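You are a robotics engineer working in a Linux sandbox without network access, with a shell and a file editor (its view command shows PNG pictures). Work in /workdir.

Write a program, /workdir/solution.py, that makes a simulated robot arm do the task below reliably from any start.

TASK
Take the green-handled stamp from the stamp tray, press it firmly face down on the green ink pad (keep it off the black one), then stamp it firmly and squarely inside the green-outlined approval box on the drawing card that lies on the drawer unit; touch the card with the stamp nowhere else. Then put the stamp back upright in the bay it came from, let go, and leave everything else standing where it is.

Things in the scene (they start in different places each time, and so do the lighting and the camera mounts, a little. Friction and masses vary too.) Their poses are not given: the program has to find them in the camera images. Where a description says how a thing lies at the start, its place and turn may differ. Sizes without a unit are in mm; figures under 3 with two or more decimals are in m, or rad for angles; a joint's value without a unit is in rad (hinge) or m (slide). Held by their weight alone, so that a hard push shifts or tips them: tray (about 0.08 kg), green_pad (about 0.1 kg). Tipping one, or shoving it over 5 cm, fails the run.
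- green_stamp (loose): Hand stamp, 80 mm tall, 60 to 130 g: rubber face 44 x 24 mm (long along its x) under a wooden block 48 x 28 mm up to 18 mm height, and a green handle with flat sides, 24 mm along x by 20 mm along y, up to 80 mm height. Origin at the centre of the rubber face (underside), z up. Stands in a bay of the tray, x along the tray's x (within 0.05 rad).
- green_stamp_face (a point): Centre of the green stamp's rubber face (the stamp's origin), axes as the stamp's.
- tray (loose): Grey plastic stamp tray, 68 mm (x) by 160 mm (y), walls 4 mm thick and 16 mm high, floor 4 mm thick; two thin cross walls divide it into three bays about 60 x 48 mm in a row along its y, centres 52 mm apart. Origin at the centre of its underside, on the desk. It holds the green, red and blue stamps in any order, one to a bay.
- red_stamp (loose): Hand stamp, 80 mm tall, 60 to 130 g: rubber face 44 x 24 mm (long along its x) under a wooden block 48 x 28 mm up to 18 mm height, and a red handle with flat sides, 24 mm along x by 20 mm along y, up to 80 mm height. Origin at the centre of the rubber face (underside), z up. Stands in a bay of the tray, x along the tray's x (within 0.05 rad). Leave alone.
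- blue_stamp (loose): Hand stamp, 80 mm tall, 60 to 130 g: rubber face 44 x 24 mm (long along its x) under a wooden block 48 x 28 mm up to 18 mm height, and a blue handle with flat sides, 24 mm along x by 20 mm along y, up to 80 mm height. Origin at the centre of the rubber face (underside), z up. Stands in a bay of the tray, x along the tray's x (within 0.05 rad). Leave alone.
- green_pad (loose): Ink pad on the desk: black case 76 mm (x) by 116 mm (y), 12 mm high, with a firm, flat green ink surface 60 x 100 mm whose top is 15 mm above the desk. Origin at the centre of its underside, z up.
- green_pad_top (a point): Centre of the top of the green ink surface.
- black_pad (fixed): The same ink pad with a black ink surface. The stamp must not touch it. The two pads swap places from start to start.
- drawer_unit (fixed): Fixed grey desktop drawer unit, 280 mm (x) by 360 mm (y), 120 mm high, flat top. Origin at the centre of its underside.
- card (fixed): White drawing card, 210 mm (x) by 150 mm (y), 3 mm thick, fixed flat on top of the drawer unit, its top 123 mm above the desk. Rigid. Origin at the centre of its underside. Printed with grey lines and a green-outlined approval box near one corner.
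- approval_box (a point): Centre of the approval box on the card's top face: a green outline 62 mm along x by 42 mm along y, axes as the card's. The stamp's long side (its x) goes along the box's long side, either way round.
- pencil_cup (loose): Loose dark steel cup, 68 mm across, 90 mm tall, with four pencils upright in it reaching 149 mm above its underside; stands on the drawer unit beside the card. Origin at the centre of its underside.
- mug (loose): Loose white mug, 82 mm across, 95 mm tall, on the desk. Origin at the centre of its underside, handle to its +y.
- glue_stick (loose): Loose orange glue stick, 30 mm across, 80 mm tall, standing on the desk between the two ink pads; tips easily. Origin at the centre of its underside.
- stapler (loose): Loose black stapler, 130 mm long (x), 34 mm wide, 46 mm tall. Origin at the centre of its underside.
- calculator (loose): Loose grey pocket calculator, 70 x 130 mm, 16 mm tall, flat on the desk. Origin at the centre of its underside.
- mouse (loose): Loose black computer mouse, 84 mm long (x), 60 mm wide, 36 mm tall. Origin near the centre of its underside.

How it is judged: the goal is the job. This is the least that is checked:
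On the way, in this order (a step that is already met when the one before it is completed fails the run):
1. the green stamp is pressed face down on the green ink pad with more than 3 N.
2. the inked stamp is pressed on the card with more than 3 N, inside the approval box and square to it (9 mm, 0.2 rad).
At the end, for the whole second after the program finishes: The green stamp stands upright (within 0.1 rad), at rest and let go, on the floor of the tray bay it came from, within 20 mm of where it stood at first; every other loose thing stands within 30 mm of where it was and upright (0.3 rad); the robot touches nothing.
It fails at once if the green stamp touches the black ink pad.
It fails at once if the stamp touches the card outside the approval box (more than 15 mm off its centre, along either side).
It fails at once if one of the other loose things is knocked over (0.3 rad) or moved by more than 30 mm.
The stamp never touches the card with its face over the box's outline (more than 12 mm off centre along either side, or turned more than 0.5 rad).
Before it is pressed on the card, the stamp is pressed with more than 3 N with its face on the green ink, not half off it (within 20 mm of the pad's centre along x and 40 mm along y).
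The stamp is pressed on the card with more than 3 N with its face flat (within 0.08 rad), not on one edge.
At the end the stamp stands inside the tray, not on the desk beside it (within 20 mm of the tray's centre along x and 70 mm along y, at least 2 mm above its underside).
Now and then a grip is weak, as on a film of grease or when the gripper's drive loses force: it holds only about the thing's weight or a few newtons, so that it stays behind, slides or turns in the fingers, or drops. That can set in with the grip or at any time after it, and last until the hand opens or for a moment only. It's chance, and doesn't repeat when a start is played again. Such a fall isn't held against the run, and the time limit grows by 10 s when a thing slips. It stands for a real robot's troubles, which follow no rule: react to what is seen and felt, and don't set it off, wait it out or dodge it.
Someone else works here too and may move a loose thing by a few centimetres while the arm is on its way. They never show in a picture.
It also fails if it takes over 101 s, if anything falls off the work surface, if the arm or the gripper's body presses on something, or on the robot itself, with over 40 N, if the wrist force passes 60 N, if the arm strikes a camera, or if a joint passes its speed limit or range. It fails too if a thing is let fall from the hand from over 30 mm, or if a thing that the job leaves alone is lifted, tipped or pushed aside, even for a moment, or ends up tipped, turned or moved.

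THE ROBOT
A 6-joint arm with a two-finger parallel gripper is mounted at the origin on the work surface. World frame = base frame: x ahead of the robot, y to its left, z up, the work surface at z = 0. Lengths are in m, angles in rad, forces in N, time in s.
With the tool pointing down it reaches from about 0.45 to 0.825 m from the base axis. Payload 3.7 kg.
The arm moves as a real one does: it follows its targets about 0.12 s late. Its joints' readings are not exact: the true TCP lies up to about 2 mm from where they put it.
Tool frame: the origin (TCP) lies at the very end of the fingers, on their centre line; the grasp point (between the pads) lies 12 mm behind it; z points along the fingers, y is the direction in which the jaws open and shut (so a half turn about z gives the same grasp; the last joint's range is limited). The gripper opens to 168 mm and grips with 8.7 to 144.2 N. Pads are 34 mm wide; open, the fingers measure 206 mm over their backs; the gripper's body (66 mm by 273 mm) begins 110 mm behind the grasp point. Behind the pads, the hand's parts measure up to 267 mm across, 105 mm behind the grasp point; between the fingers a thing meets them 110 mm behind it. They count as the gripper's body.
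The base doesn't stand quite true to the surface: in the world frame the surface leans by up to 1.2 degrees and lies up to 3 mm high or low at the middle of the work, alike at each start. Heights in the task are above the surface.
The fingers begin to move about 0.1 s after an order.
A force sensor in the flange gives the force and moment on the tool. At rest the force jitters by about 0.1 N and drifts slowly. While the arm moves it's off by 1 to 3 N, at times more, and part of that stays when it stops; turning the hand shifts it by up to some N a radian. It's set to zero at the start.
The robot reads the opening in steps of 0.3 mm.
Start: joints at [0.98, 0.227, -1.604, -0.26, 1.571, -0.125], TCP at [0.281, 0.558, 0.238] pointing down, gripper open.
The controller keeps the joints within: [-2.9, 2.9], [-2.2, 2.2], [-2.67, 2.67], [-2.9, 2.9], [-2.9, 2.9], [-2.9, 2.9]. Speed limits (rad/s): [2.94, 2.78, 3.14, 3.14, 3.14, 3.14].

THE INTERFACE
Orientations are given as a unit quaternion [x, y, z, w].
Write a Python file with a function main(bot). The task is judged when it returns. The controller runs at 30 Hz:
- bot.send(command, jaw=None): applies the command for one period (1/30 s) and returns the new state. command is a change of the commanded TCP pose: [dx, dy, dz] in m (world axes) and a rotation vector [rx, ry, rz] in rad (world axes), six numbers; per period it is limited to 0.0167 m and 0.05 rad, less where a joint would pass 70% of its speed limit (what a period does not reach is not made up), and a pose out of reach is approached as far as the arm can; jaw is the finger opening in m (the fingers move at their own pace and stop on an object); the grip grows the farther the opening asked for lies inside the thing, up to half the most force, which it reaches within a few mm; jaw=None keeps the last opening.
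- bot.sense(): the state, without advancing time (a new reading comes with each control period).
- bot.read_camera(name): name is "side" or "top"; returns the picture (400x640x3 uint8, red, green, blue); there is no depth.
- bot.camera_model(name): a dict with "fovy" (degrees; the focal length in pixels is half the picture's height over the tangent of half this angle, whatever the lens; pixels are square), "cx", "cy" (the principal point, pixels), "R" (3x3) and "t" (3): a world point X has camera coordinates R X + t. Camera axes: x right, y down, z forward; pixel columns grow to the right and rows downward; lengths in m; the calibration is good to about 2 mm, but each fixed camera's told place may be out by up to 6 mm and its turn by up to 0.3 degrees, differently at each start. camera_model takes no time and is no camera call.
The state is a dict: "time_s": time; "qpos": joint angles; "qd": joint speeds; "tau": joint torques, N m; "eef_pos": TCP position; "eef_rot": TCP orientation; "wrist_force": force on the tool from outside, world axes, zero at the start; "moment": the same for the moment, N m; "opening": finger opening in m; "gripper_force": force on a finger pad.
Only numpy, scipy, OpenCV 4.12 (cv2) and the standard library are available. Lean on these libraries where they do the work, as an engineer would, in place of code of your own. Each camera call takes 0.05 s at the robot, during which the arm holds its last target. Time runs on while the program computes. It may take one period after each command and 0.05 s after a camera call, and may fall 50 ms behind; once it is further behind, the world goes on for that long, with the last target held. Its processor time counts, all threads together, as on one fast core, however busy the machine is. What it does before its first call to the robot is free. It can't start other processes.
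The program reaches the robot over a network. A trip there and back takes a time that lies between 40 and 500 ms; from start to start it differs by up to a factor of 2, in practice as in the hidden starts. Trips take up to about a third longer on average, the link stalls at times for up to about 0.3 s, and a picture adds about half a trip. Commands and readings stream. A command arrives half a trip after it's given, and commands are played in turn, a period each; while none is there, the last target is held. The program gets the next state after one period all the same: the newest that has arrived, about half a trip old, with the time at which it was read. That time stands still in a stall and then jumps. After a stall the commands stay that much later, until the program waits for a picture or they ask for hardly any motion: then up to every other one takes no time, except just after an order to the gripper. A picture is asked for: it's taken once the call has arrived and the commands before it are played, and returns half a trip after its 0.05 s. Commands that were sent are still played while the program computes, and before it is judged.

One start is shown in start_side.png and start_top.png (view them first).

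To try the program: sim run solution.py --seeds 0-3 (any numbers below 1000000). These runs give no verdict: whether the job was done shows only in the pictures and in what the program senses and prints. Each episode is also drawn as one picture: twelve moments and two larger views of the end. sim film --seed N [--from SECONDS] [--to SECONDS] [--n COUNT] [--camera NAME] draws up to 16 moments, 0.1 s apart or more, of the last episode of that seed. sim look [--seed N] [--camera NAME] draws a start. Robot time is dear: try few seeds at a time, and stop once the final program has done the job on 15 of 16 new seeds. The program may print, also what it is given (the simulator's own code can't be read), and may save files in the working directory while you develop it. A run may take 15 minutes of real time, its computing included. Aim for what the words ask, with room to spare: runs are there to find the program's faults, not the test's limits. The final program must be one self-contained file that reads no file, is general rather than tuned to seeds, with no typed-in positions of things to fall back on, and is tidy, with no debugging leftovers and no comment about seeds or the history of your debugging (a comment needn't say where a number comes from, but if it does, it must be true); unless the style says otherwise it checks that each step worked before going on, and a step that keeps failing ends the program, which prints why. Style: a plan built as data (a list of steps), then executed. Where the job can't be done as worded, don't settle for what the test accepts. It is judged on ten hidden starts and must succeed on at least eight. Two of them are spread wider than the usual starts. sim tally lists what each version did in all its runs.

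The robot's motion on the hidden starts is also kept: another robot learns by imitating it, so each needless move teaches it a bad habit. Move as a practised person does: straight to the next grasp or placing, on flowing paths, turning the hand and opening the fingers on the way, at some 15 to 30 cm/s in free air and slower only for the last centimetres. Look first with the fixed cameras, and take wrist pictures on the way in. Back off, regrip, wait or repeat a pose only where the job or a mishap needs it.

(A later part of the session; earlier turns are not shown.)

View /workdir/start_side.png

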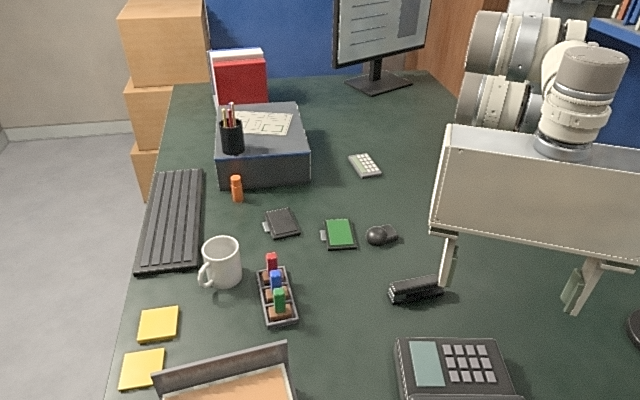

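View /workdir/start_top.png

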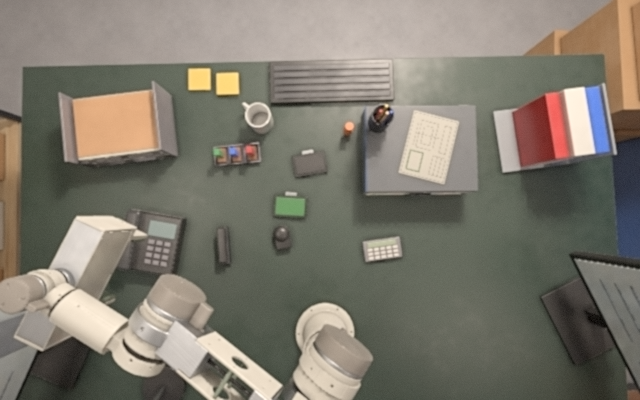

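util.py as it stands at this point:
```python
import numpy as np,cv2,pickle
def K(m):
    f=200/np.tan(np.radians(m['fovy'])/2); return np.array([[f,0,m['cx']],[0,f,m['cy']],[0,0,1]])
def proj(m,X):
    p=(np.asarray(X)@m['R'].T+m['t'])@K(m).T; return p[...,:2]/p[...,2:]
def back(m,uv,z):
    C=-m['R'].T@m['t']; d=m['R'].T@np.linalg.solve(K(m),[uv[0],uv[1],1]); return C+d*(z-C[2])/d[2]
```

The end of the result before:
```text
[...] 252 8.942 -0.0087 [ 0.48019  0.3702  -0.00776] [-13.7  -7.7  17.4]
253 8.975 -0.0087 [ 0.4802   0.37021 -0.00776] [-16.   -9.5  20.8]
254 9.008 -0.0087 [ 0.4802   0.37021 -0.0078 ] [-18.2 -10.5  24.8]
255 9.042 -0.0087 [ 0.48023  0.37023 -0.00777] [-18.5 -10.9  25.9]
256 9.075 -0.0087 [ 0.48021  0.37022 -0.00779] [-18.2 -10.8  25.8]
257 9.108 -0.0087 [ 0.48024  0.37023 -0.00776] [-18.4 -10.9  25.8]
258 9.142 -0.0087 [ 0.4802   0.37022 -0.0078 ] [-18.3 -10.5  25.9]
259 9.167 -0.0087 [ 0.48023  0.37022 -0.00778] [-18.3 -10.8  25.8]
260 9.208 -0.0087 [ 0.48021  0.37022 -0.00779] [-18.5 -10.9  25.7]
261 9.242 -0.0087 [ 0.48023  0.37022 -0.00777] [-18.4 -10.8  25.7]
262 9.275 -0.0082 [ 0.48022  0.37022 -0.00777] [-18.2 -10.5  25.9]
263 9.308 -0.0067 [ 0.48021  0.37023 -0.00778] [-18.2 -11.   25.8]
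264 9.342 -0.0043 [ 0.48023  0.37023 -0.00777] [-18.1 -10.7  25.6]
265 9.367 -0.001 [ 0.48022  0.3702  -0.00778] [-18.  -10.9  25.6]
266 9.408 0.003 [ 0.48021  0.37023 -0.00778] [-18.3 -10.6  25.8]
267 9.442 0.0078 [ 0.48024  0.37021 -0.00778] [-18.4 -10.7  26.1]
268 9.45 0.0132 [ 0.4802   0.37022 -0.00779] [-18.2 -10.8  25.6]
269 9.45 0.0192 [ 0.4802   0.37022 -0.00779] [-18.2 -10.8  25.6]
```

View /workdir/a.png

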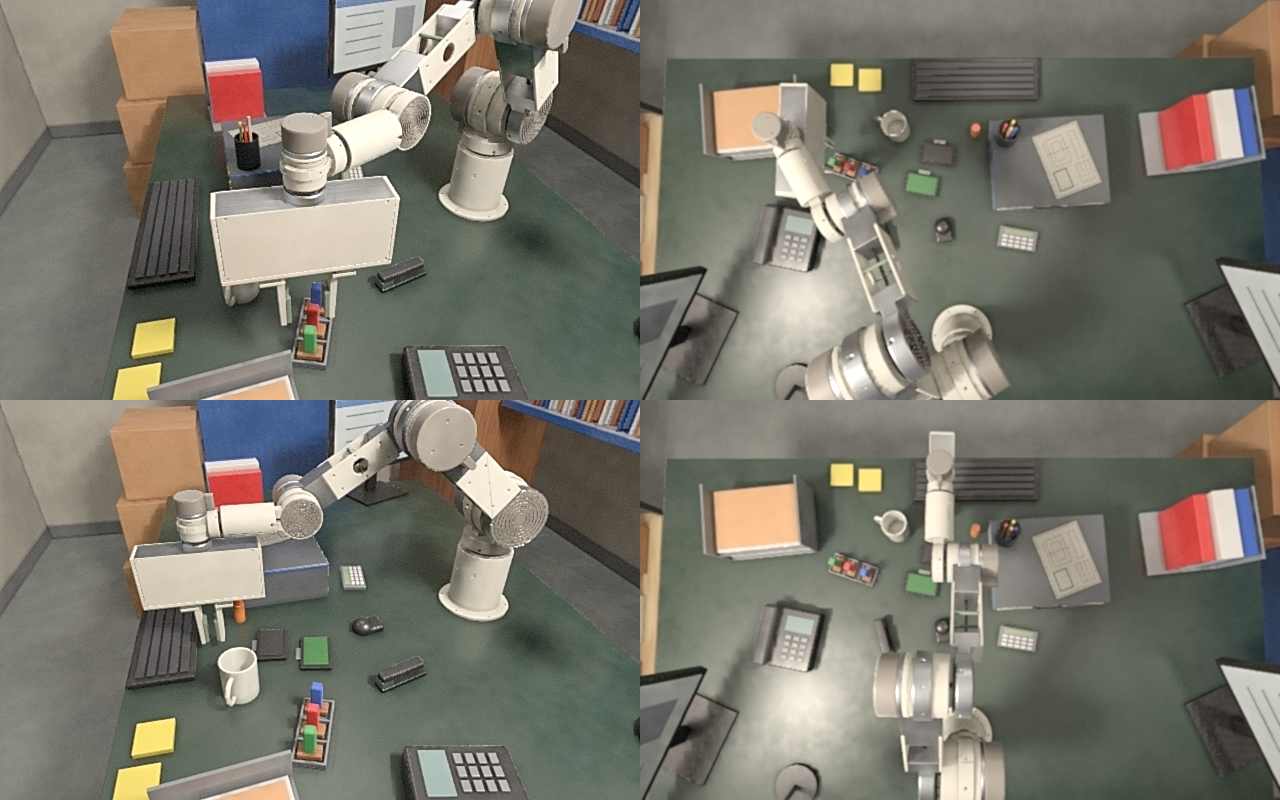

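```bash
cd /workdir; python3 - <<'E'
import pickle,numpy as np,cv2
from util import *
from scipy.spatial.transform import Rotation as Ro
log,pics,ms,mt=pickle.load(open('data/probe.pkl','rb'))
def tri(a,b):
    X=cv2.triangulatePoints(K(ms)@np.c_[ms['R'],ms['t']],K(mt)@np.c_[mt['R'],mt['t']],np.float64(a).reshape(2,1),np.float64(b).reshape(2,1));X=(X[:3]/X[3]).ravel();return X.round(3),(proj(ms,X)-a).round(1)
print(pics[1][2]['eef_pos'],pics[1][2]['qpos'])
print('j4 housing +y end',tri((302,118),(293,165)), 'forearm',tri((245,120),(300,105)))
print('letter tray corner',tri((286,340),(154,76)), tri((153,374),(160,152)))
out=[]
for im,_,s in pics:
    R=Ro.from_quat(s['eef_rot']).as_matrix();p=s['eef_pos'];o=s['opening']/2
    c=proj(ms,p).astype(int);x0,y0=c[0]-55,c[1]-70;z=8
    big=cv2.resize(im[y0:y0+110,x0:x0+110,::-1],None,fx=z,fy=z,interpolation=cv2.INTER_CUBIC)
    def L(a,b,col): 
        q=(proj(ms,np.array([a,b])@R.T+p)-[x0,y0]+.5)*z; cv2.line(big,tuple(q[0].astype(int)),tuple(q[1].astype(int)),col,1)
    for sg in (-1,1):
        for y in (o,o+.008,o+.019):
            L((.017,sg*y,0),(.017,sg*y,-.07),(0,0,255))
        L((.017,sg*o,0),(.017,sg*(o+.019),0),(0,0,255))
    L((.033,-.136,-.122),(.033,.136,-.122),(255,0,0))
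    out.append(big)
cv2.imwrite('a.png',np.hstack(out))
E
```

View /workdir/a.png

```text
[0.7605691  0.06016368 0.02987251] [-0.02392815  0.87674569 -1.28238235 -0.59020048  1.57189317 -1.59480576]
j4 housing +y end (array([0.528, 0.079, 0.341]), array([0., 0.])) forearm (array([0.663, 0.063, 0.344]), array([-5.8, -1.5]))
letter tray corner (array([0.706, 0.523, 0.23 ]), array([-53.1, -13.9])) (array([0.752, 0.525, 0.121]), array([57. ,  4.8]))
```

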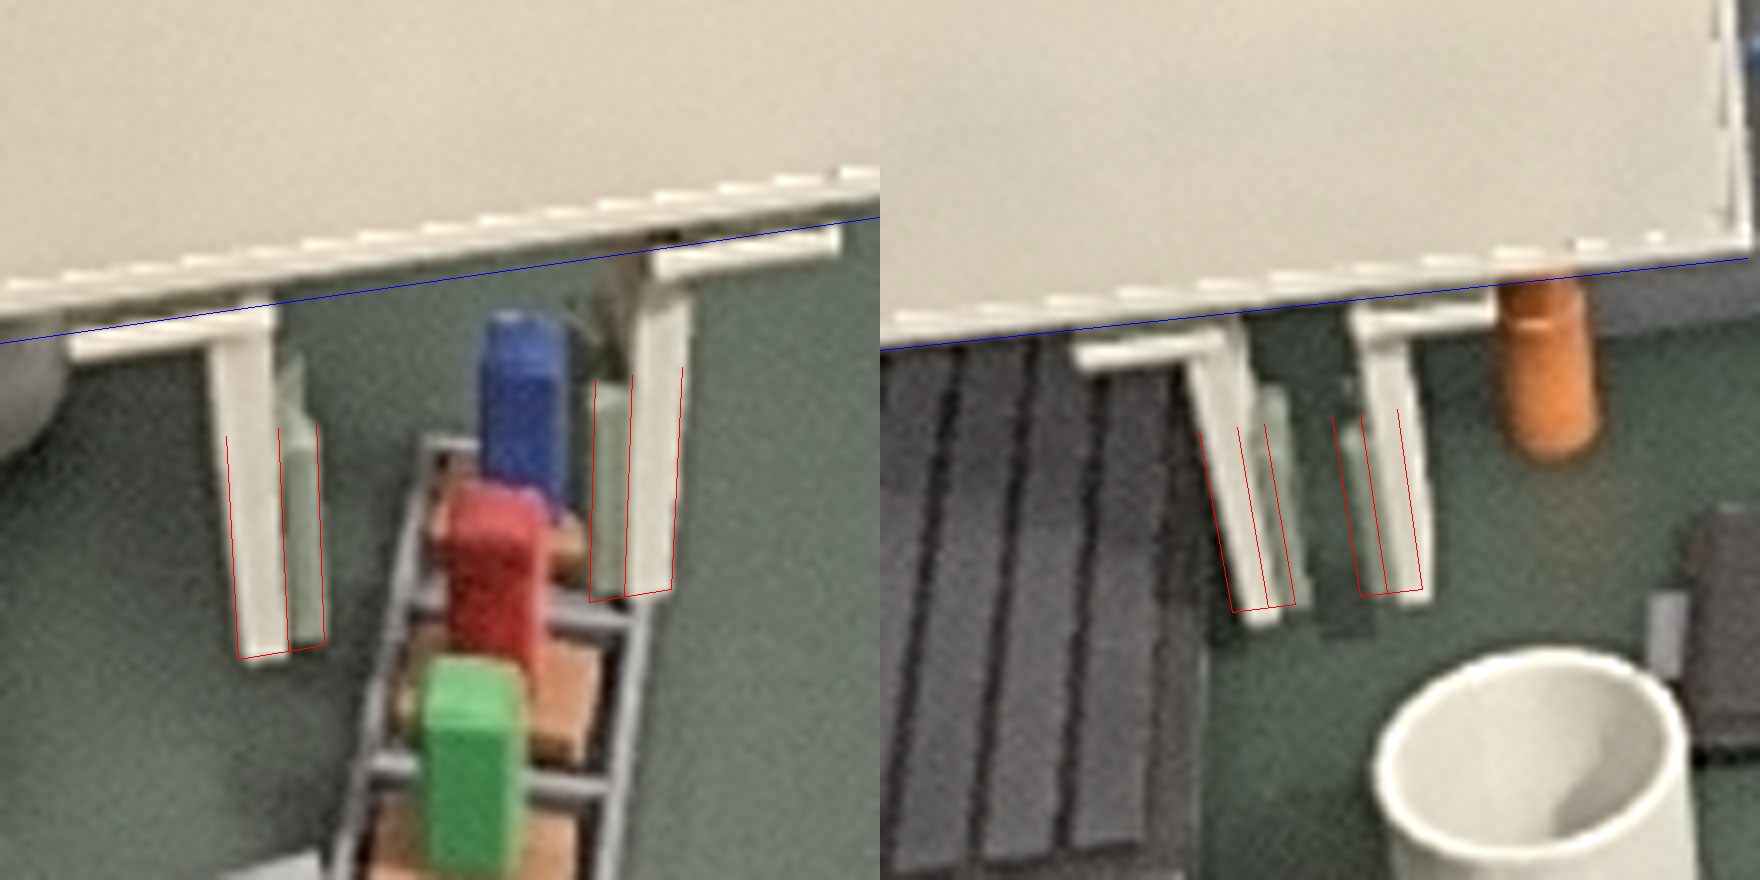

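```bash
cd /workdir; cat > part1.py <<'E'
"""Ink the green stamp, stamp the approval box and put the stamp back.

Poses are kept in the desk frame: the base frame, leant so that the desk is z = 0.
The hand frame sits at the TCP with x across the jaws and z up the fingers, so that
a held stamp has the hand's axes.

Seeing: the edges of the known shapes are fitted to the pictures. One Kalman filter holds
the things' poses and the cameras' mounting errors; the fingers, seen beside each target,
tie the cameras to the arm.
Doing: PLAN, at the end of the file, lists the steps; run() executes them.
"""
import itertools
from collections import Counter, namedtuple

import cv2
import numpy as np
from scipy.ndimage import maximum_filter, uniform_filter1d
from scipy.spatial.transform import Rotation

cv2.setNumThreads(1)

# The robot and how its base stands (the desk plane was measured by touch).
PERIOD = 1 / 30
DESK_ROT = Rotation.from_rotvec([-0.0150, 0.0039, 0.0])
DESK_POS = np.array([0.0, 0.0, -0.0002])
TOOL_TO_HAND = Rotation.from_matrix([[0, 1, 0], [1, 0, 0], [0, 0, -1]])
REACH = (0.45, 0.825)
WRIST_OFFSET = 0.078            # of the wrist from the arm's plane
LAST_JOINT_LIMIT = 2.9
BODY_HALF = np.array([0.137, 0.033])
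BODY_RISE = 0.117               # from the finger tips to the gripper's body

# The things.
HANDLE_WIDTH = 0.024
STAMP_HEIGHT = 0.080
BAY_PITCH = 0.052
TRAY_FLOOR = 0.004
INK_TOP = 0.015
DRAWER_TOP = 0.120
CARD_TOP = 0.123
CUP_RADIUS = 0.034
PENCIL_TOP = DRAWER_TOP + 0.149
STAMPS = ("green", "red", "blue")
UP = np.array([0.0, 0.0, 1.0])


class StepFailed(Exception):
    """A step did not work; the message says why."""


class StampLost(StepFailed):
    """The stamp is no longer in the hand."""


# ---------------------------------------------------------------- shapes

# Mixes of red, green and blue in which a part is brighter than what lies around it.
TINTS = {"green": (-0.5, 1.0, -0.5), "red": (1.0, -0.7, -0.3), "blue": (-0.5, -0.5, 1.0),
         "wood": (0.7, 0.0, -0.7), "light": (0.5, 0.3, 0.0), "dark": (-0.3, -0.4, -0.3),
         "outline": (-1.5, 1.0, -0.5)}
TINT_INDEX = {name: i for i, name in enumerate(TINTS)}

# A convex solid; it shows its silhouette in its tint, or (tint None) only hides things.
Solid = namedtuple("Solid", "corners tint")
# A step in brightness with its bright side towards `bright`, or (bright None) a thin line.
Line = namedtuple("Line", "start end tint bright", defaults=[None])


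def cuboid(half_x, half_y, low, high, tint=None, x=0.0, y=0.0):
    corners = itertools.product((x - half_x, x + half_x), (y - half_y, y + half_y), (low, high))
    return Solid(np.array(list(corners)), tint)


def cylinder(radius, height, tint):
    angles = np.linspace(0, 2 * np.pi, 16, endpoint=False)
    return Solid(np.array([(radius * np.cos(a), radius * np.sin(a), z)
                           for a in angles for z in (0, height)]), tint)


def frame_lines(half_x, half_y, z, tint):
    ring = [(half_x, half_y, z), (-half_x, half_y, z), (-half_x, -half_y, z), (half_x, -half_y, z)]
    return [Line(ring[i - 1], ring[i], tint) for i in range(4)]


def stamp_shape(tint):
    return [cuboid(0.012, 0.010, 0.018, STAMP_HEIGHT, tint), cuboid(0.024, 0.014, 0.004, 0.018, "wood")]


def hand_shape(opening):
    """The gripper. Each white finger shows its tip and its border with the darker pad."""
    parts = [cuboid(*BODY_HALF, BODY_RISE, 0.24)]
    for side in (-1, 1):
        seam, back = side * (opening / 2 + 0.008), side * (opening / 2 + 0.019)
        parts.append(cuboid(0.0095, 0.017, 0.0, BODY_RISE, x=side * (opening / 2 + 0.0095)))
        for y in (-0.017, 0.017):
            parts += [Line((seam, y, 0.004), (seam, y, 0.060), "light", (back, y, 0.03)),
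                      Line((seam, y, 0.0), (back, y, 0.0), "light", (seam, y, 0.03))]
    return parts


SHAPES = {
    **{name: stamp_shape(name) for name in STAMPS},
    "tray": frame_lines(0.032, 0.078, 0.016, "light")
    + [Line((-0.03, y, 0.016), (0.03, y, 0.016), "light") for y in (-0.026, 0.026)]
    + [cuboid(0.034, 0.002, 0, 0.016, y=y) for y in (-0.078, -0.026, 0.026, 0.078)]
    + [cuboid(0.002, 0.080, 0, 0.016, x=x) for x in (-0.032, 0.032)],
    "pad": [cuboid(0.030, 0.050, -0.001, 0.0, "green")],
    "card": [cuboid(0.105, 0.075, -0.001, 0.0, "light")],
    "box": frame_lines(0.031, 0.021, 0.0, "outline"),
    "cup": [cylinder(CUP_RADIUS, 0.090, "dark"), cuboid(0.02, 0.02, 0.091, 0.149)],
}


# ---------------------------------------------------------------- seeing

def rotation(vector):
    return cv2.Rodrigues(np.asarray(vector, float))[0]


def wrap_half_turn(angle):
    return (angle + np.pi / 2) % np.pi - np.pi / 2


def grid(first, second, step, axes=np.eye(3)[:2]):
    """Offsets within +-first along one axis and +-second along the other."""
    a, b = (step * np.arange(-round(span / step), round(span / step) + 1) for span in (first, second))
    return np.array(np.meshgrid(a, b)).reshape(2, -1).T @ axes


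def within_reach(points, slack=0.1):
    radius = np.hypot(points[..., 0], points[..., 1])
    return (points[..., 0] > 0.25) & (radius > REACH[0] - slack) & (radius < REACH[1] + slack)


class Picture:
    """One camera picture, split into tints, with the camera's told model."""

    def __init__(self, name, image, model):
        self.name = name
        self.height, self.width = image.shape[:2]
        self.focal = self.height / 2 / np.tan(np.radians(model["fovy"]) / 2)
        self.middle = np.array([model["cx"], model["cy"]])
        self.rot = model["R"] @ DESK_ROT.as_matrix()
        self.pos = DESK_ROT.inv().apply(-model["R"].T @ model["t"] - DESK_POS)
        smooth = cv2.GaussianBlur(image.astype(np.float32), (0, 0), 0.6)
        self.tints = np.ascontiguousarray(
            (np.float32(list(TINTS.values())) @ smooth.reshape(-1, 3).T).reshape(-1, self.height, self.width))

    def tint(self, name):
        return self.tints[TINT_INDEX[name]]

    def contrast(self, u, v, edges):
        """How strongly each edge sample (last axis) shows at the pixels u, v."""
        rows = np.clip(v, 2, self.height - 3) + np.float32(edges.tint * self.height)
        u, rows = u.astype(np.float32), rows.astype(np.float32)
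        du, dv = np.float32(edges.normal.T * np.where(edges.thin, 1.7, 1.0))
        stack = self.tints.reshape(-1, self.width)

        def read(side):
            return cv2.remap(stack, u + side * du, rows + side * dv, cv2.INTER_LINEAR,
                             borderMode=cv2.BORDER_REPLICATE)

        inner, outer = read(-1), read(1)
        if not edges.thin.any():
            return inner - outer
        return np.where(edges.thin, 1.5 * (read(0) - (inner + outer) / 2), inner - outer)


# Points on a thing's visible edges, in its own frame, with the edge's normal in the picture.
Edges = namedtuple("Edges", "points normal tint thin")


class Scene:
    """Kalman filter over six numbers (shift, tilt about x and y, turn about z) for each
    thing, relative to its parent, and for each camera, relative to its told pose."""

    NAMES = ("top", "side", "hand", "tray", "pad", "card", "box", "cup") + STAMPS
    CAMERA_SIGMA = np.array([0.003] * 3 + [0.0025] * 3)

    def __init__(self):
        self.slot = {name: slice(6 * i, 6 * i + 6) for i, name in enumerate(self.NAMES)}
        self.mean = np.zeros(6 * len(self.NAMES))
        self.cov = np.zeros((len(self.mean),) * 2)
        self.parent = {}
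        self.shapes = {}
        for camera in ("top", "side"):
            self.loosen(camera, self.CAMERA_SIGMA)

    def __getitem__(self, name):
        return self.mean[self.slot[name]]

    def put(self, name, pos, yaw, sigma, parent=None, tilt=(0.0, 0.0), shape=None):
        """Start a thing's estimate afresh."""
        slot = self.slot[name]
        self.mean[slot] = *pos, *tilt, yaw
        self.cov[slot, :] = self.cov[:, slot] = 0
        self.loosen(name, sigma)
        self.parent[name] = parent
        self.shapes[name] = shape or SHAPES[name]

    def loosen(self, name, sigma):
        self.cov[self.slot[name], self.slot[name]] += np.diag(np.square(sigma))

    def pose(self, name, state=None):
        """Rotation matrix and position in the desk frame."""
        own = (self.mean if state is None else state)[self.slot[name]]
        rot, pos = rotation([0, 0, own[5]]) @ rotation([own[3], own[4], 0]), own[:3].copy()
        if self.parent[name] is None:
            return rot, pos
        parent_rot, parent_pos = self.pose(self.parent[name], state)
        return parent_rot @ rot, parent_rot @ pos + parent_pos

    def place(self, name):
        """Position and heading in the desk frame."""
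        rot, pos = self.pose(name)
        return pos, np.arctan2(rot[1, 0], rot[0, 0])

    def camera(self, picture, state=None):
        error = (self.mean if state is None else state)[self.slot[picture.name]]
        return rotation(error[3:]) @ picture.rot, picture.pos + error[:3]

    def in_camera(self, picture, name, points, state=None):
        rot, pos = self.pose(name, state)
        camera_rot, camera_pos = self.camera(picture, state)
        return (points @ rot.T + pos - camera_pos) @ camera_rot.T

    def project(self, picture, name, points, state=None):
        seen = self.in_camera(picture, name, points, state)
        return picture.focal * seen[:, :2] / seen[:, 2:] + picture.middle

    def on_plane(self, picture, pixels, height):
        """Where the pixels' rays meet a level plane."""
        rot, pos = self.camera(picture)
        rays = np.c_[(pixels - picture.middle) / picture.focal, np.ones(len(pixels))] @ rot
        return pos + rays * ((height - pos[2]) / rays[:, 2:])

    def edges(self, picture, name, state=None, occlusion=True):
        """Samples along the edges of a thing that the camera should see."""
        lines, owners = [], []
        for part in self.shapes[name]:
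            if isinstance(part, Line):
                lines.append(part)
                owners.append(None)
            elif part.tint:
                pixels = self.project(picture, name, part.corners, state)
                ring = part.corners[cv2.convexHull(np.float32(pixels), returnPoints=False).ravel()]
                centre = part.corners.mean(axis=0)
                lines += [Line(ring[i - 1], ring[i], part.tint, centre) for i in range(len(ring))]
                owners += [part] * len(ring)
        ends = np.array([(line.start, line.end, line.start if line.bright is None else line.bright)
                         for line in lines])
        start, end, bright = self.project(picture, name, ends.reshape(-1, 3), state).reshape(-1, 3, 2).swapaxes(0, 1)
        length = np.linalg.norm(end - start, axis=1)
        normal = (end - start)[:, ::-1] * [1, -1] / np.maximum(length, 1e-6)[:, None]
        normal[np.sum(normal * (bright - start), axis=1) > 0] *= -1
        counts = np.minimum(np.round(length / 3), 10).astype(int)
        index = np.repeat(np.arange(len(lines)), counts)
        along = np.concatenate([np.linspace(0.1, 0.9, 2 * n + 1)[1::2] for n in counts])[:, None]
        points = ends[index, 0] * (1 - along) + ends[index, 1] * along
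        if occlusion:
            shown = ~self.hidden(picture, name, points, np.array([id(o) for o in owners])[index], state)
            index, points = index[shown], points[shown]
        return Edges(points, normal[index], np.array([TINT_INDEX[line.tint] for line in lines])[index],
                     np.array([line.bright is None for line in lines])[index])

    def hidden(self, picture, name, points, owners, state):
        """Which points lie behind the bounding box of a known solid."""
        rot, pos = self.pose(name, state)
        points = points @ rot.T + pos
        rays = self.camera(picture, state)[1] - points
        rays /= np.linalg.norm(rays, axis=1, keepdims=True)
        hidden = np.zeros(len(points), bool)
        for other, shape in self.shapes.items():
            solids = [part for part in shape if isinstance(part, Solid)]
            if solids:
                rot, pos = self.pose(other, state)
                limits = np.array([[s.corners.min(axis=0), s.corners.max(axis=0)] for s in solids])
                cuts = (limits[:, :, None] - (points - pos) @ rot) / (rays @ rot + 1e-9)
                hit = cuts.max(axis=1).min(axis=2) > np.maximum(cuts.min(axis=1).max(axis=2), 0.003)
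                hidden |= (hit & (np.array([id(s) for s in solids])[:, None] != owners)).any(axis=0)
        return hidden

    def match(self, pictures, names, offsets, state=None, occlusion=True):
        """For each offset of the things, how well their edges show: 0 (not) to 1."""
        total, count = np.zeros(len(offsets)), 0
        for picture, name in itertools.product(pictures, names):
            edges = self.edges(picture, name, state, occlusion)
            if len(edges.points):
                seen = np.float32(self.in_camera(picture, name, edges.points, state).T)
                moves = np.float32(self.camera(picture, state)[0] @ offsets.T)
                x, y, z = seen[:, None, :] + moves[:, :, None]
                scale = np.float32(picture.focal) / z
                middle = np.float32(picture.middle)
                contrast = picture.contrast(x * scale + middle[0], y * scale + middle[1], edges)
                total += (contrast / (np.abs(contrast) + 20)).sum(axis=1)
                count += len(edges.points)
        return total / max(count, 8)

    def search(self, pictures, names, offsets, turns=(0.0,), state=None, occlusion=True):
        """Shift and turn names[0], the others riding on it. Returns the best state and its match."""
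        best, best_match = None, -1
        slot, parent = self.slot[names[0]], self.parent[names[0]]
        for turn in turns:
            trial = (self.mean if state is None else state).copy()
            trial[slot][5] += turn
            match = self.match(pictures, names, offsets, trial, occlusion)
            if match.max() > best_match:
                offset = offsets[match.argmax()]
                trial[slot][:3] += offset @ self.pose(parent, trial)[0] if parent else offset
                best, best_match = trial, match.max()
        return best, best_match

    def align(self, picture, names):
        """The state in which the camera is shifted so that the things' edges show best."""
        offsets = grid(0.014, 0.014, 0.001, picture.rot[:2])
        state = self.mean.copy()
        state[self.slot[picture.name]][:3] -= offsets[self.match([picture], names, offsets).argmax()]
        return state

    def measure(self, picture, name, state):
        """Distances (pixels) from the predicted to the seen edges, their Jacobian and normals."""
        edges = self.edges(picture, name, state)
        if not len(edges.points):
            return np.zeros(0), np.zeros((0, len(state))), np.zeros((0, 2))
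        pixels = self.project(picture, name, edges.points, state)
        steps = np.arange(-2.0, 2.01, 0.125)[:, None]
        nu, nv = edges.normal.T
        contrast = sum(picture.contrast(pixels[:, 0] + steps * nu - side * nv,
                                        pixels[:, 1] + steps * nv + side * nu, edges) for side in (-1, 0, 1)) / 3
        contrast = uniform_filter1d(contrast, 5, axis=0, mode="nearest")
        peak = contrast.argmax(axis=0)
        found = (contrast.max(axis=0) > 6) & (peak > 0) & (peak < len(steps) - 1)
        jacobian = np.zeros((len(pixels), len(state)))
        chain, link = [picture.name], name
        while link:
            chain.append(link)
            link = self.parent[link]
        for i in np.r_[tuple(self.slot[link] for link in chain)]:
            if self.cov[i, i] > 0:
                nudged = state.copy()
                nudged[i] += 1e-5
                moved = self.project(picture, name, edges.points, nudged) - pixels
                jacobian[:, i] = np.sum(moved * edges.normal, axis=1) / 1e-5
        return steps[peak, 0][found], jacobian[found], edges.normal[found]

    def fit(self, picture, names, state=None):
        """Robust iterated Kalman update from the things' edges, starting the search at state."""
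        state = self.mean.copy() if state is None else state
        for _ in range(2):
            gaps, jacobian, normal = map(np.concatenate, zip(*(self.measure(picture, n, state) for n in names)))
            if len(gaps) < 6:
                return
            innovation = gaps + jacobian @ (state - self.mean)
            shared = jacobian @ self.cov @ jacobian.T + 0.3 ** 2 * normal @ normal.T
            misfit = gaps
            for _ in range(3):
                spread = shared + np.diag(0.6 ** 2 * (1 + (misfit / 0.7) ** 2))
                weights = np.linalg.solve(spread, innovation)
                misfit = innovation - shared @ weights
            state = self.mean + self.cov @ jacobian.T @ weights
        link = jacobian @ self.cov
        self.mean, self.cov = state, self.cov - link.T @ np.linalg.solve(spread, link)


def flat_sigma(shift, turn):
    return [shift, shift, 0, 0, 0, turn]


def find_rectangle(scene, picture, tint, levels, size, height):
    """Centre and heading of the level rectangle of this size that is brightest-edged in the tint."""
    best, best_error = None, 0.25
    for level in levels:
        mask = cv2.morphologyEx(np.uint8(picture.tint(tint) > level), cv2.MORPH_OPEN, np.ones((5, 5), np.uint8))
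        for contour in cv2.findContours(mask, cv2.RETR_LIST, cv2.CHAIN_APPROX_SIMPLE)[0]:
            if len(contour) < 4 or cv2.contourArea(contour) < 150:
                continue
            ring = np.float32(scene.on_plane(picture, contour[:, 0], height)[:, :2])
            centre, sides, angle = cv2.minAreaRect(ring)
            if (sides[0] > sides[1]) != (size[0] > size[1]):
                sides, angle = sides[::-1], angle + 90
            error = np.abs(np.log(np.divide(sides, size))).sum() + 0.5 * (1 - cv2.contourArea(ring) / np.prod(sides))
            if error < best_error and within_reach(np.array(centre)):
                best, best_error = (np.array([*centre, height]), wrap_half_turn(np.radians(angle))), error
    return best


def find_spots(scene, picture, tint, height, count=8):
    """The strongest handle-sized spots of a tint: places on a level plane, and strengths."""
    image = picture.tint(tint)
    spots = cv2.GaussianBlur(image, (0, 0), 2) - cv2.GaussianBlur(image, (0, 0), 6)
    rows, columns = np.nonzero((spots == maximum_filter(spots, 7)) & (spots > 5))
    places = scene.on_plane(picture, np.c_[columns, rows], height)
    order = [i for i in np.argsort(-spots[rows, columns]) if within_reach(places[i])][:count]
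    return [(places[i], spots[rows[i], columns[i]]) for i in order]


def find_stamp_row(scene, picture):
    """The tray's centre and heading, and the stamps' bays, from three handles in a row."""
    best, best_score = None, -np.inf
    for trio in itertools.product(*(find_spots(scene, picture, name, 0.07) for name in STAMPS)):
        places = np.array([place for place, _ in trio])
        order = np.argsort(places[:, 1])
        first, middle, last = places[order]
        error = max(np.linalg.norm(middle - (first + last) / 2), abs(np.linalg.norm(last - first) - 2 * BAY_PITCH))
        score = sum(np.log(strength) for _, strength in trio) - (error / 0.012) ** 2
        if error < 0.022 and score > best_score:
            yaw = np.arctan2(first[0] - last[0], last[1] - first[1])
            bays = {STAMPS[stamp]: bay - 1 for bay, stamp in enumerate(order)}
            best, best_score = (places.mean(axis=0) * [1, 1, 0], yaw, bays), score
    return best


def survey(top, side):
    """Find everything the job needs in the first two pictures. Returns the scene and the green bay."""
    scene = Scene()
    row = find_stamp_row(scene, top)
    pad = find_rectangle(scene, top, "green", range(20, 70, 5), (0.060, 0.100), INK_TOP)
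    card = find_rectangle(scene, top, "light", range(70, 200, 6), (0.210, 0.150), CARD_TOP)
    for found, what in ((row, "stamps"), (pad, "green pad"), (card, "card")):
        if found is None:
            raise StepFailed(f"cannot see the {what}")

    centre, yaw, bays = row
    scene.put("tray", centre, yaw, flat_sigma(0.02, 0.2))
    for name, bay in bays.items():
        scene.put(name, (0, bay * BAY_PITCH, TRAY_FLOOR), 0, flat_sigma(0.003, 0.03), parent="tray")
    scene.put("pad", *pad, flat_sigma(0.02, 0.2))
    scene.put("card", *card, flat_sigma(0.02, 0.2))
    groups = [("tray",) + STAMPS, ("pad",), ("card",)]
    for names in groups:
        scene.fit(top, names, scene.search([top], names, grid(0.01, 0.01, 0.002), np.linspace(-0.12, 0.12, 5))[0])

    scene.put("box", (0, 0, 0), 0, flat_sigma(0.1, 0.0), parent="card")
    state, match = scene.search([top], ["box"], grid(0.072, 0.052, 0.002, scene.pose("card")[0].T[:2]))
    if match < 0.25:
        raise StepFailed("cannot see the approval box")
    scene.fit(top, ["box"], state)

    state = scene.align(side, [name for names in groups for name in names])
    for names in groups[:2]:
        scene.fit(side, names, state)
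        state = None

    scene.put("cup", scene["card"][:3] * [1, 1, 0] + DRAWER_TOP * UP, 0, flat_sigma(0.3, 0.0))
    scene.mean, match = scene.search([top, side], ["cup"], grid(0.2, 0.27, 0.005), occlusion=False)
    if match < 0.2:
        raise StepFailed("cannot see the pencil cup")
    scene.fit(top, ["cup"], scene.search([top, side], ["cup"], grid(0.01, 0.01, 0.002))[0])
    scene.fit(side, ["card", "box"])
    return scene, bays["green"]
E
cat > viz.py <<'E'
import numpy as np,cv2
def overlay(scene,pic,img,names,z=6,half=(45,40),state=None):
    c=scene.project(pic,names[0],np.array([[0,0,.03]]),state)[0].round().astype(int)
    x0,y0=c[0]-half[0],c[1]-half[1]
    big=cv2.resize(cv2.getRectSubPix(np.ascontiguousarray(img[...,::-1]),(2*half[0]+1,2*half[1]+1),(float(c[0]),float(c[1]))),None,fx=z,fy=z,interpolation=cv2.INTER_CUBIC)
    for n in names:
        e=scene.edges(pic,n,state)
        if not len(e.points): continue
        for p,nn in zip(scene.project(pic,n,e.points,state),e.normal):
            q=(p-[x0,y0]+.5)*z-.5;t=np.array([-nn[1],nn[0]])*z*.7
            cv2.line(big,tuple((q-t).round().astype(int)),tuple((q+t).round().astype(int)),(255,0,255) if n!='hand' else (0,0,255),1)
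    return big
E
cat > t1.py <<'E'
import pickle,time,numpy as np,cv2
from part1 import *
from viz import overlay
np.set_printoptions(precision=4,suppress=True,linewidth=150)
rows=[]
for s in (0,6):
    d=pickle.load(open('data/g%d.pkl'%s,'rb'))
    t=time.process_time();top=Picture('top',d['top'],d['top_m']);side=Picture('side',d['side'],d['side_m'])
    sc,bay=survey(top,side);print(time.process_time()-t,bay)
    for n in sc.NAMES: print(n,sc[n],np.sqrt(np.diag(sc.cov)[sc.slot[n]]))
    for p in (top,side):
        rows.append(np.hstack([overlay(sc,p,d[p.name],n,z=5) for n in (('tray',)+STAMPS,('pad',),('card','box'),('cup',))]))
cv2.imwrite('a.png',np.vstack(rows))
from util import *
ms,mt=d['side_m'],d['top_m']
d=pickle.load(open('data/g0.pkl','rb'));ms,mt=d['side_m'],d['top_m']
def tri(a,b):
    X=cv2.triangulatePoints(K(ms)@np.c_[ms['R'],ms['t']],K(mt)@np.c_[mt['R'],mt['t']],np.float64(a).reshape(2,1),np.float64(b).reshape(2,1));X=(X[:3]/X[3]).ravel();return X.round(3),(proj(ms,X)-a).round(1)
print(tri((291,350),(161,144)),tri((149,392),(155,76)))
log=pickle.load(open('data/probe.pkl','rb'))[0]
q=np.array([l[2]['qpos'] for l in log]);E=np.array([l[2]['eef_pos'] for l in log])
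r=E[:,0]*np.cos(q[:,0])+E[:,1]*np.sin(q[:,0]);print('off',(-E[:,0]*np.sin(q[:,0])+E[:,1]*np.cos(q[:,0]))[::100])
A=np.c_[np.sin(q[:,1]),np.cos(q[:,1]),np.sin(q[:,1]-q[:,2]),np.cos(q[:,1]-q[:,2]),np.ones(len(q))]
print(np.linalg.lstsq(A,r)[:2],np.linalg.lstsq(A,E[:,2])[:2])
E
OMP_NUM_THREADS=1 python3 t1.py
```

View /workdir/a.png

```text
0.17783180899999995 1
top [-0.0015 -0.0008 -0.0048  0.0021 -0.0003  0.0016] [0.0025 0.0025 0.002  0.0021 0.0019 0.002 ]
side [ 0.0019  0.001   0.004  -0.0002 -0.0001 -0.0009] [0.0025 0.0025 0.0021 0.0016 0.0019 0.0021]
hand [0. 0. 0. 0. 0. 0.] [0. 0. 0. 0. 0. 0.]
tray [ 0.561   0.3713  0.      0.      0.     -0.3371] [0.0027 0.0025 0.     0.     0.     0.0063]
pad [ 0.5104  0.137   0.015   0.      0.     -0.1978] [0.0028 0.0027 0.     0.     0.     0.0116]
card [ 0.5743 -0.3293  0.123   0.      0.      0.363 ] [0.003  0.0029 0.     0.     0.     0.0068]
box [-0.0549  0.0331  0.      0.      0.      0.    ] [0.0011 0.0011 0.     0.     0.     0.    ]
cup [ 0.646  -0.1397  0.12    0.      0.      0.    ] [0.003  0.0028 0.     0.     0.     0.    ]
green [0.0007 0.0526 0.004  0.     0.     0.0301] [0.0005 0.0005 0.     0.     0.     0.0194]
red [0.0025 0.0024 0.004  0.     0.     0.0058] [0.0004 0.0007 0.     0.     0.     0.0224]
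blue [ 0.0015 -0.0527  0.004   0.      0.      0.0398] [0.0005 0.0007 0.     0.     0.     0.0229]
0.16010166199999998 1
top [ 0.0006  0.0009 -0.0025 -0.001   0.0026 -0.0017] [0.0026 0.0025 0.0021 0.002  0.002  0.0021]
side [-0.0007 -0.0011 -0.0002  0.0005  0.0009  0.001 ] [0.0026 0.0025 0.0022 0.0016 0.002  0.0021]
hand [0. 0. 0. 0. 0. 0.] [0. 0. 0. 0. 0. 0.]
tray [ 0.5408  0.2064  0.      0.      0.     -0.0915] [0.0028 0.0027 0.     0.     0.     0.0071]
pad [ 0.6719 -0.0697  0.015   0.      0.      0.0434] [0.003  0.0029 0.     0.     0.     0.0137]
card [ 0.4713 -0.3305  0.123   0.      0.     -0.0845] [0.003  0.003  0.     0.     0.     0.0068]
box [-0.0543  0.035   0.      0.      0.      0.    ] [0.001  0.0012 0.     0.     0.     0.    ]
cup [ 0.5354 -0.1453  0.12    0.      0.      0.    ] [0.003  0.0029 0.     0.     0.     0.    ]
green [ 0.0008  0.0479  0.004   0.      0.     -0.0209] [0.0005 0.0006 0.     0.     0.     0.0209]
red [-0.0024 -0.0482  0.004   0.      0.      0.0144] [0.0006 0.0008 0.     0.     0.     0.0244]
blue [0.0026 0.0017 0.004  0.     0.     0.0087] [0.0004 0.0008 0.     0.     0.     0.0239]
(array([0.626, 0.503, 0.128]), array([-1.6, -0.2])) (array([0.843, 0.528, 0.124]), array([-2.6, -0.7]))
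off [0.078  0.0783 0.0783 0.0783 0.0783 0.0784 0.0784]
(array([ 0.332 , -0.0042,  0.3222,  0.0029,  0.2394]), array([0.0005])) (array([-0.0019,  0.3315, -0.0026,  0.3278,  0.003 ]), array([0.0003]))
```

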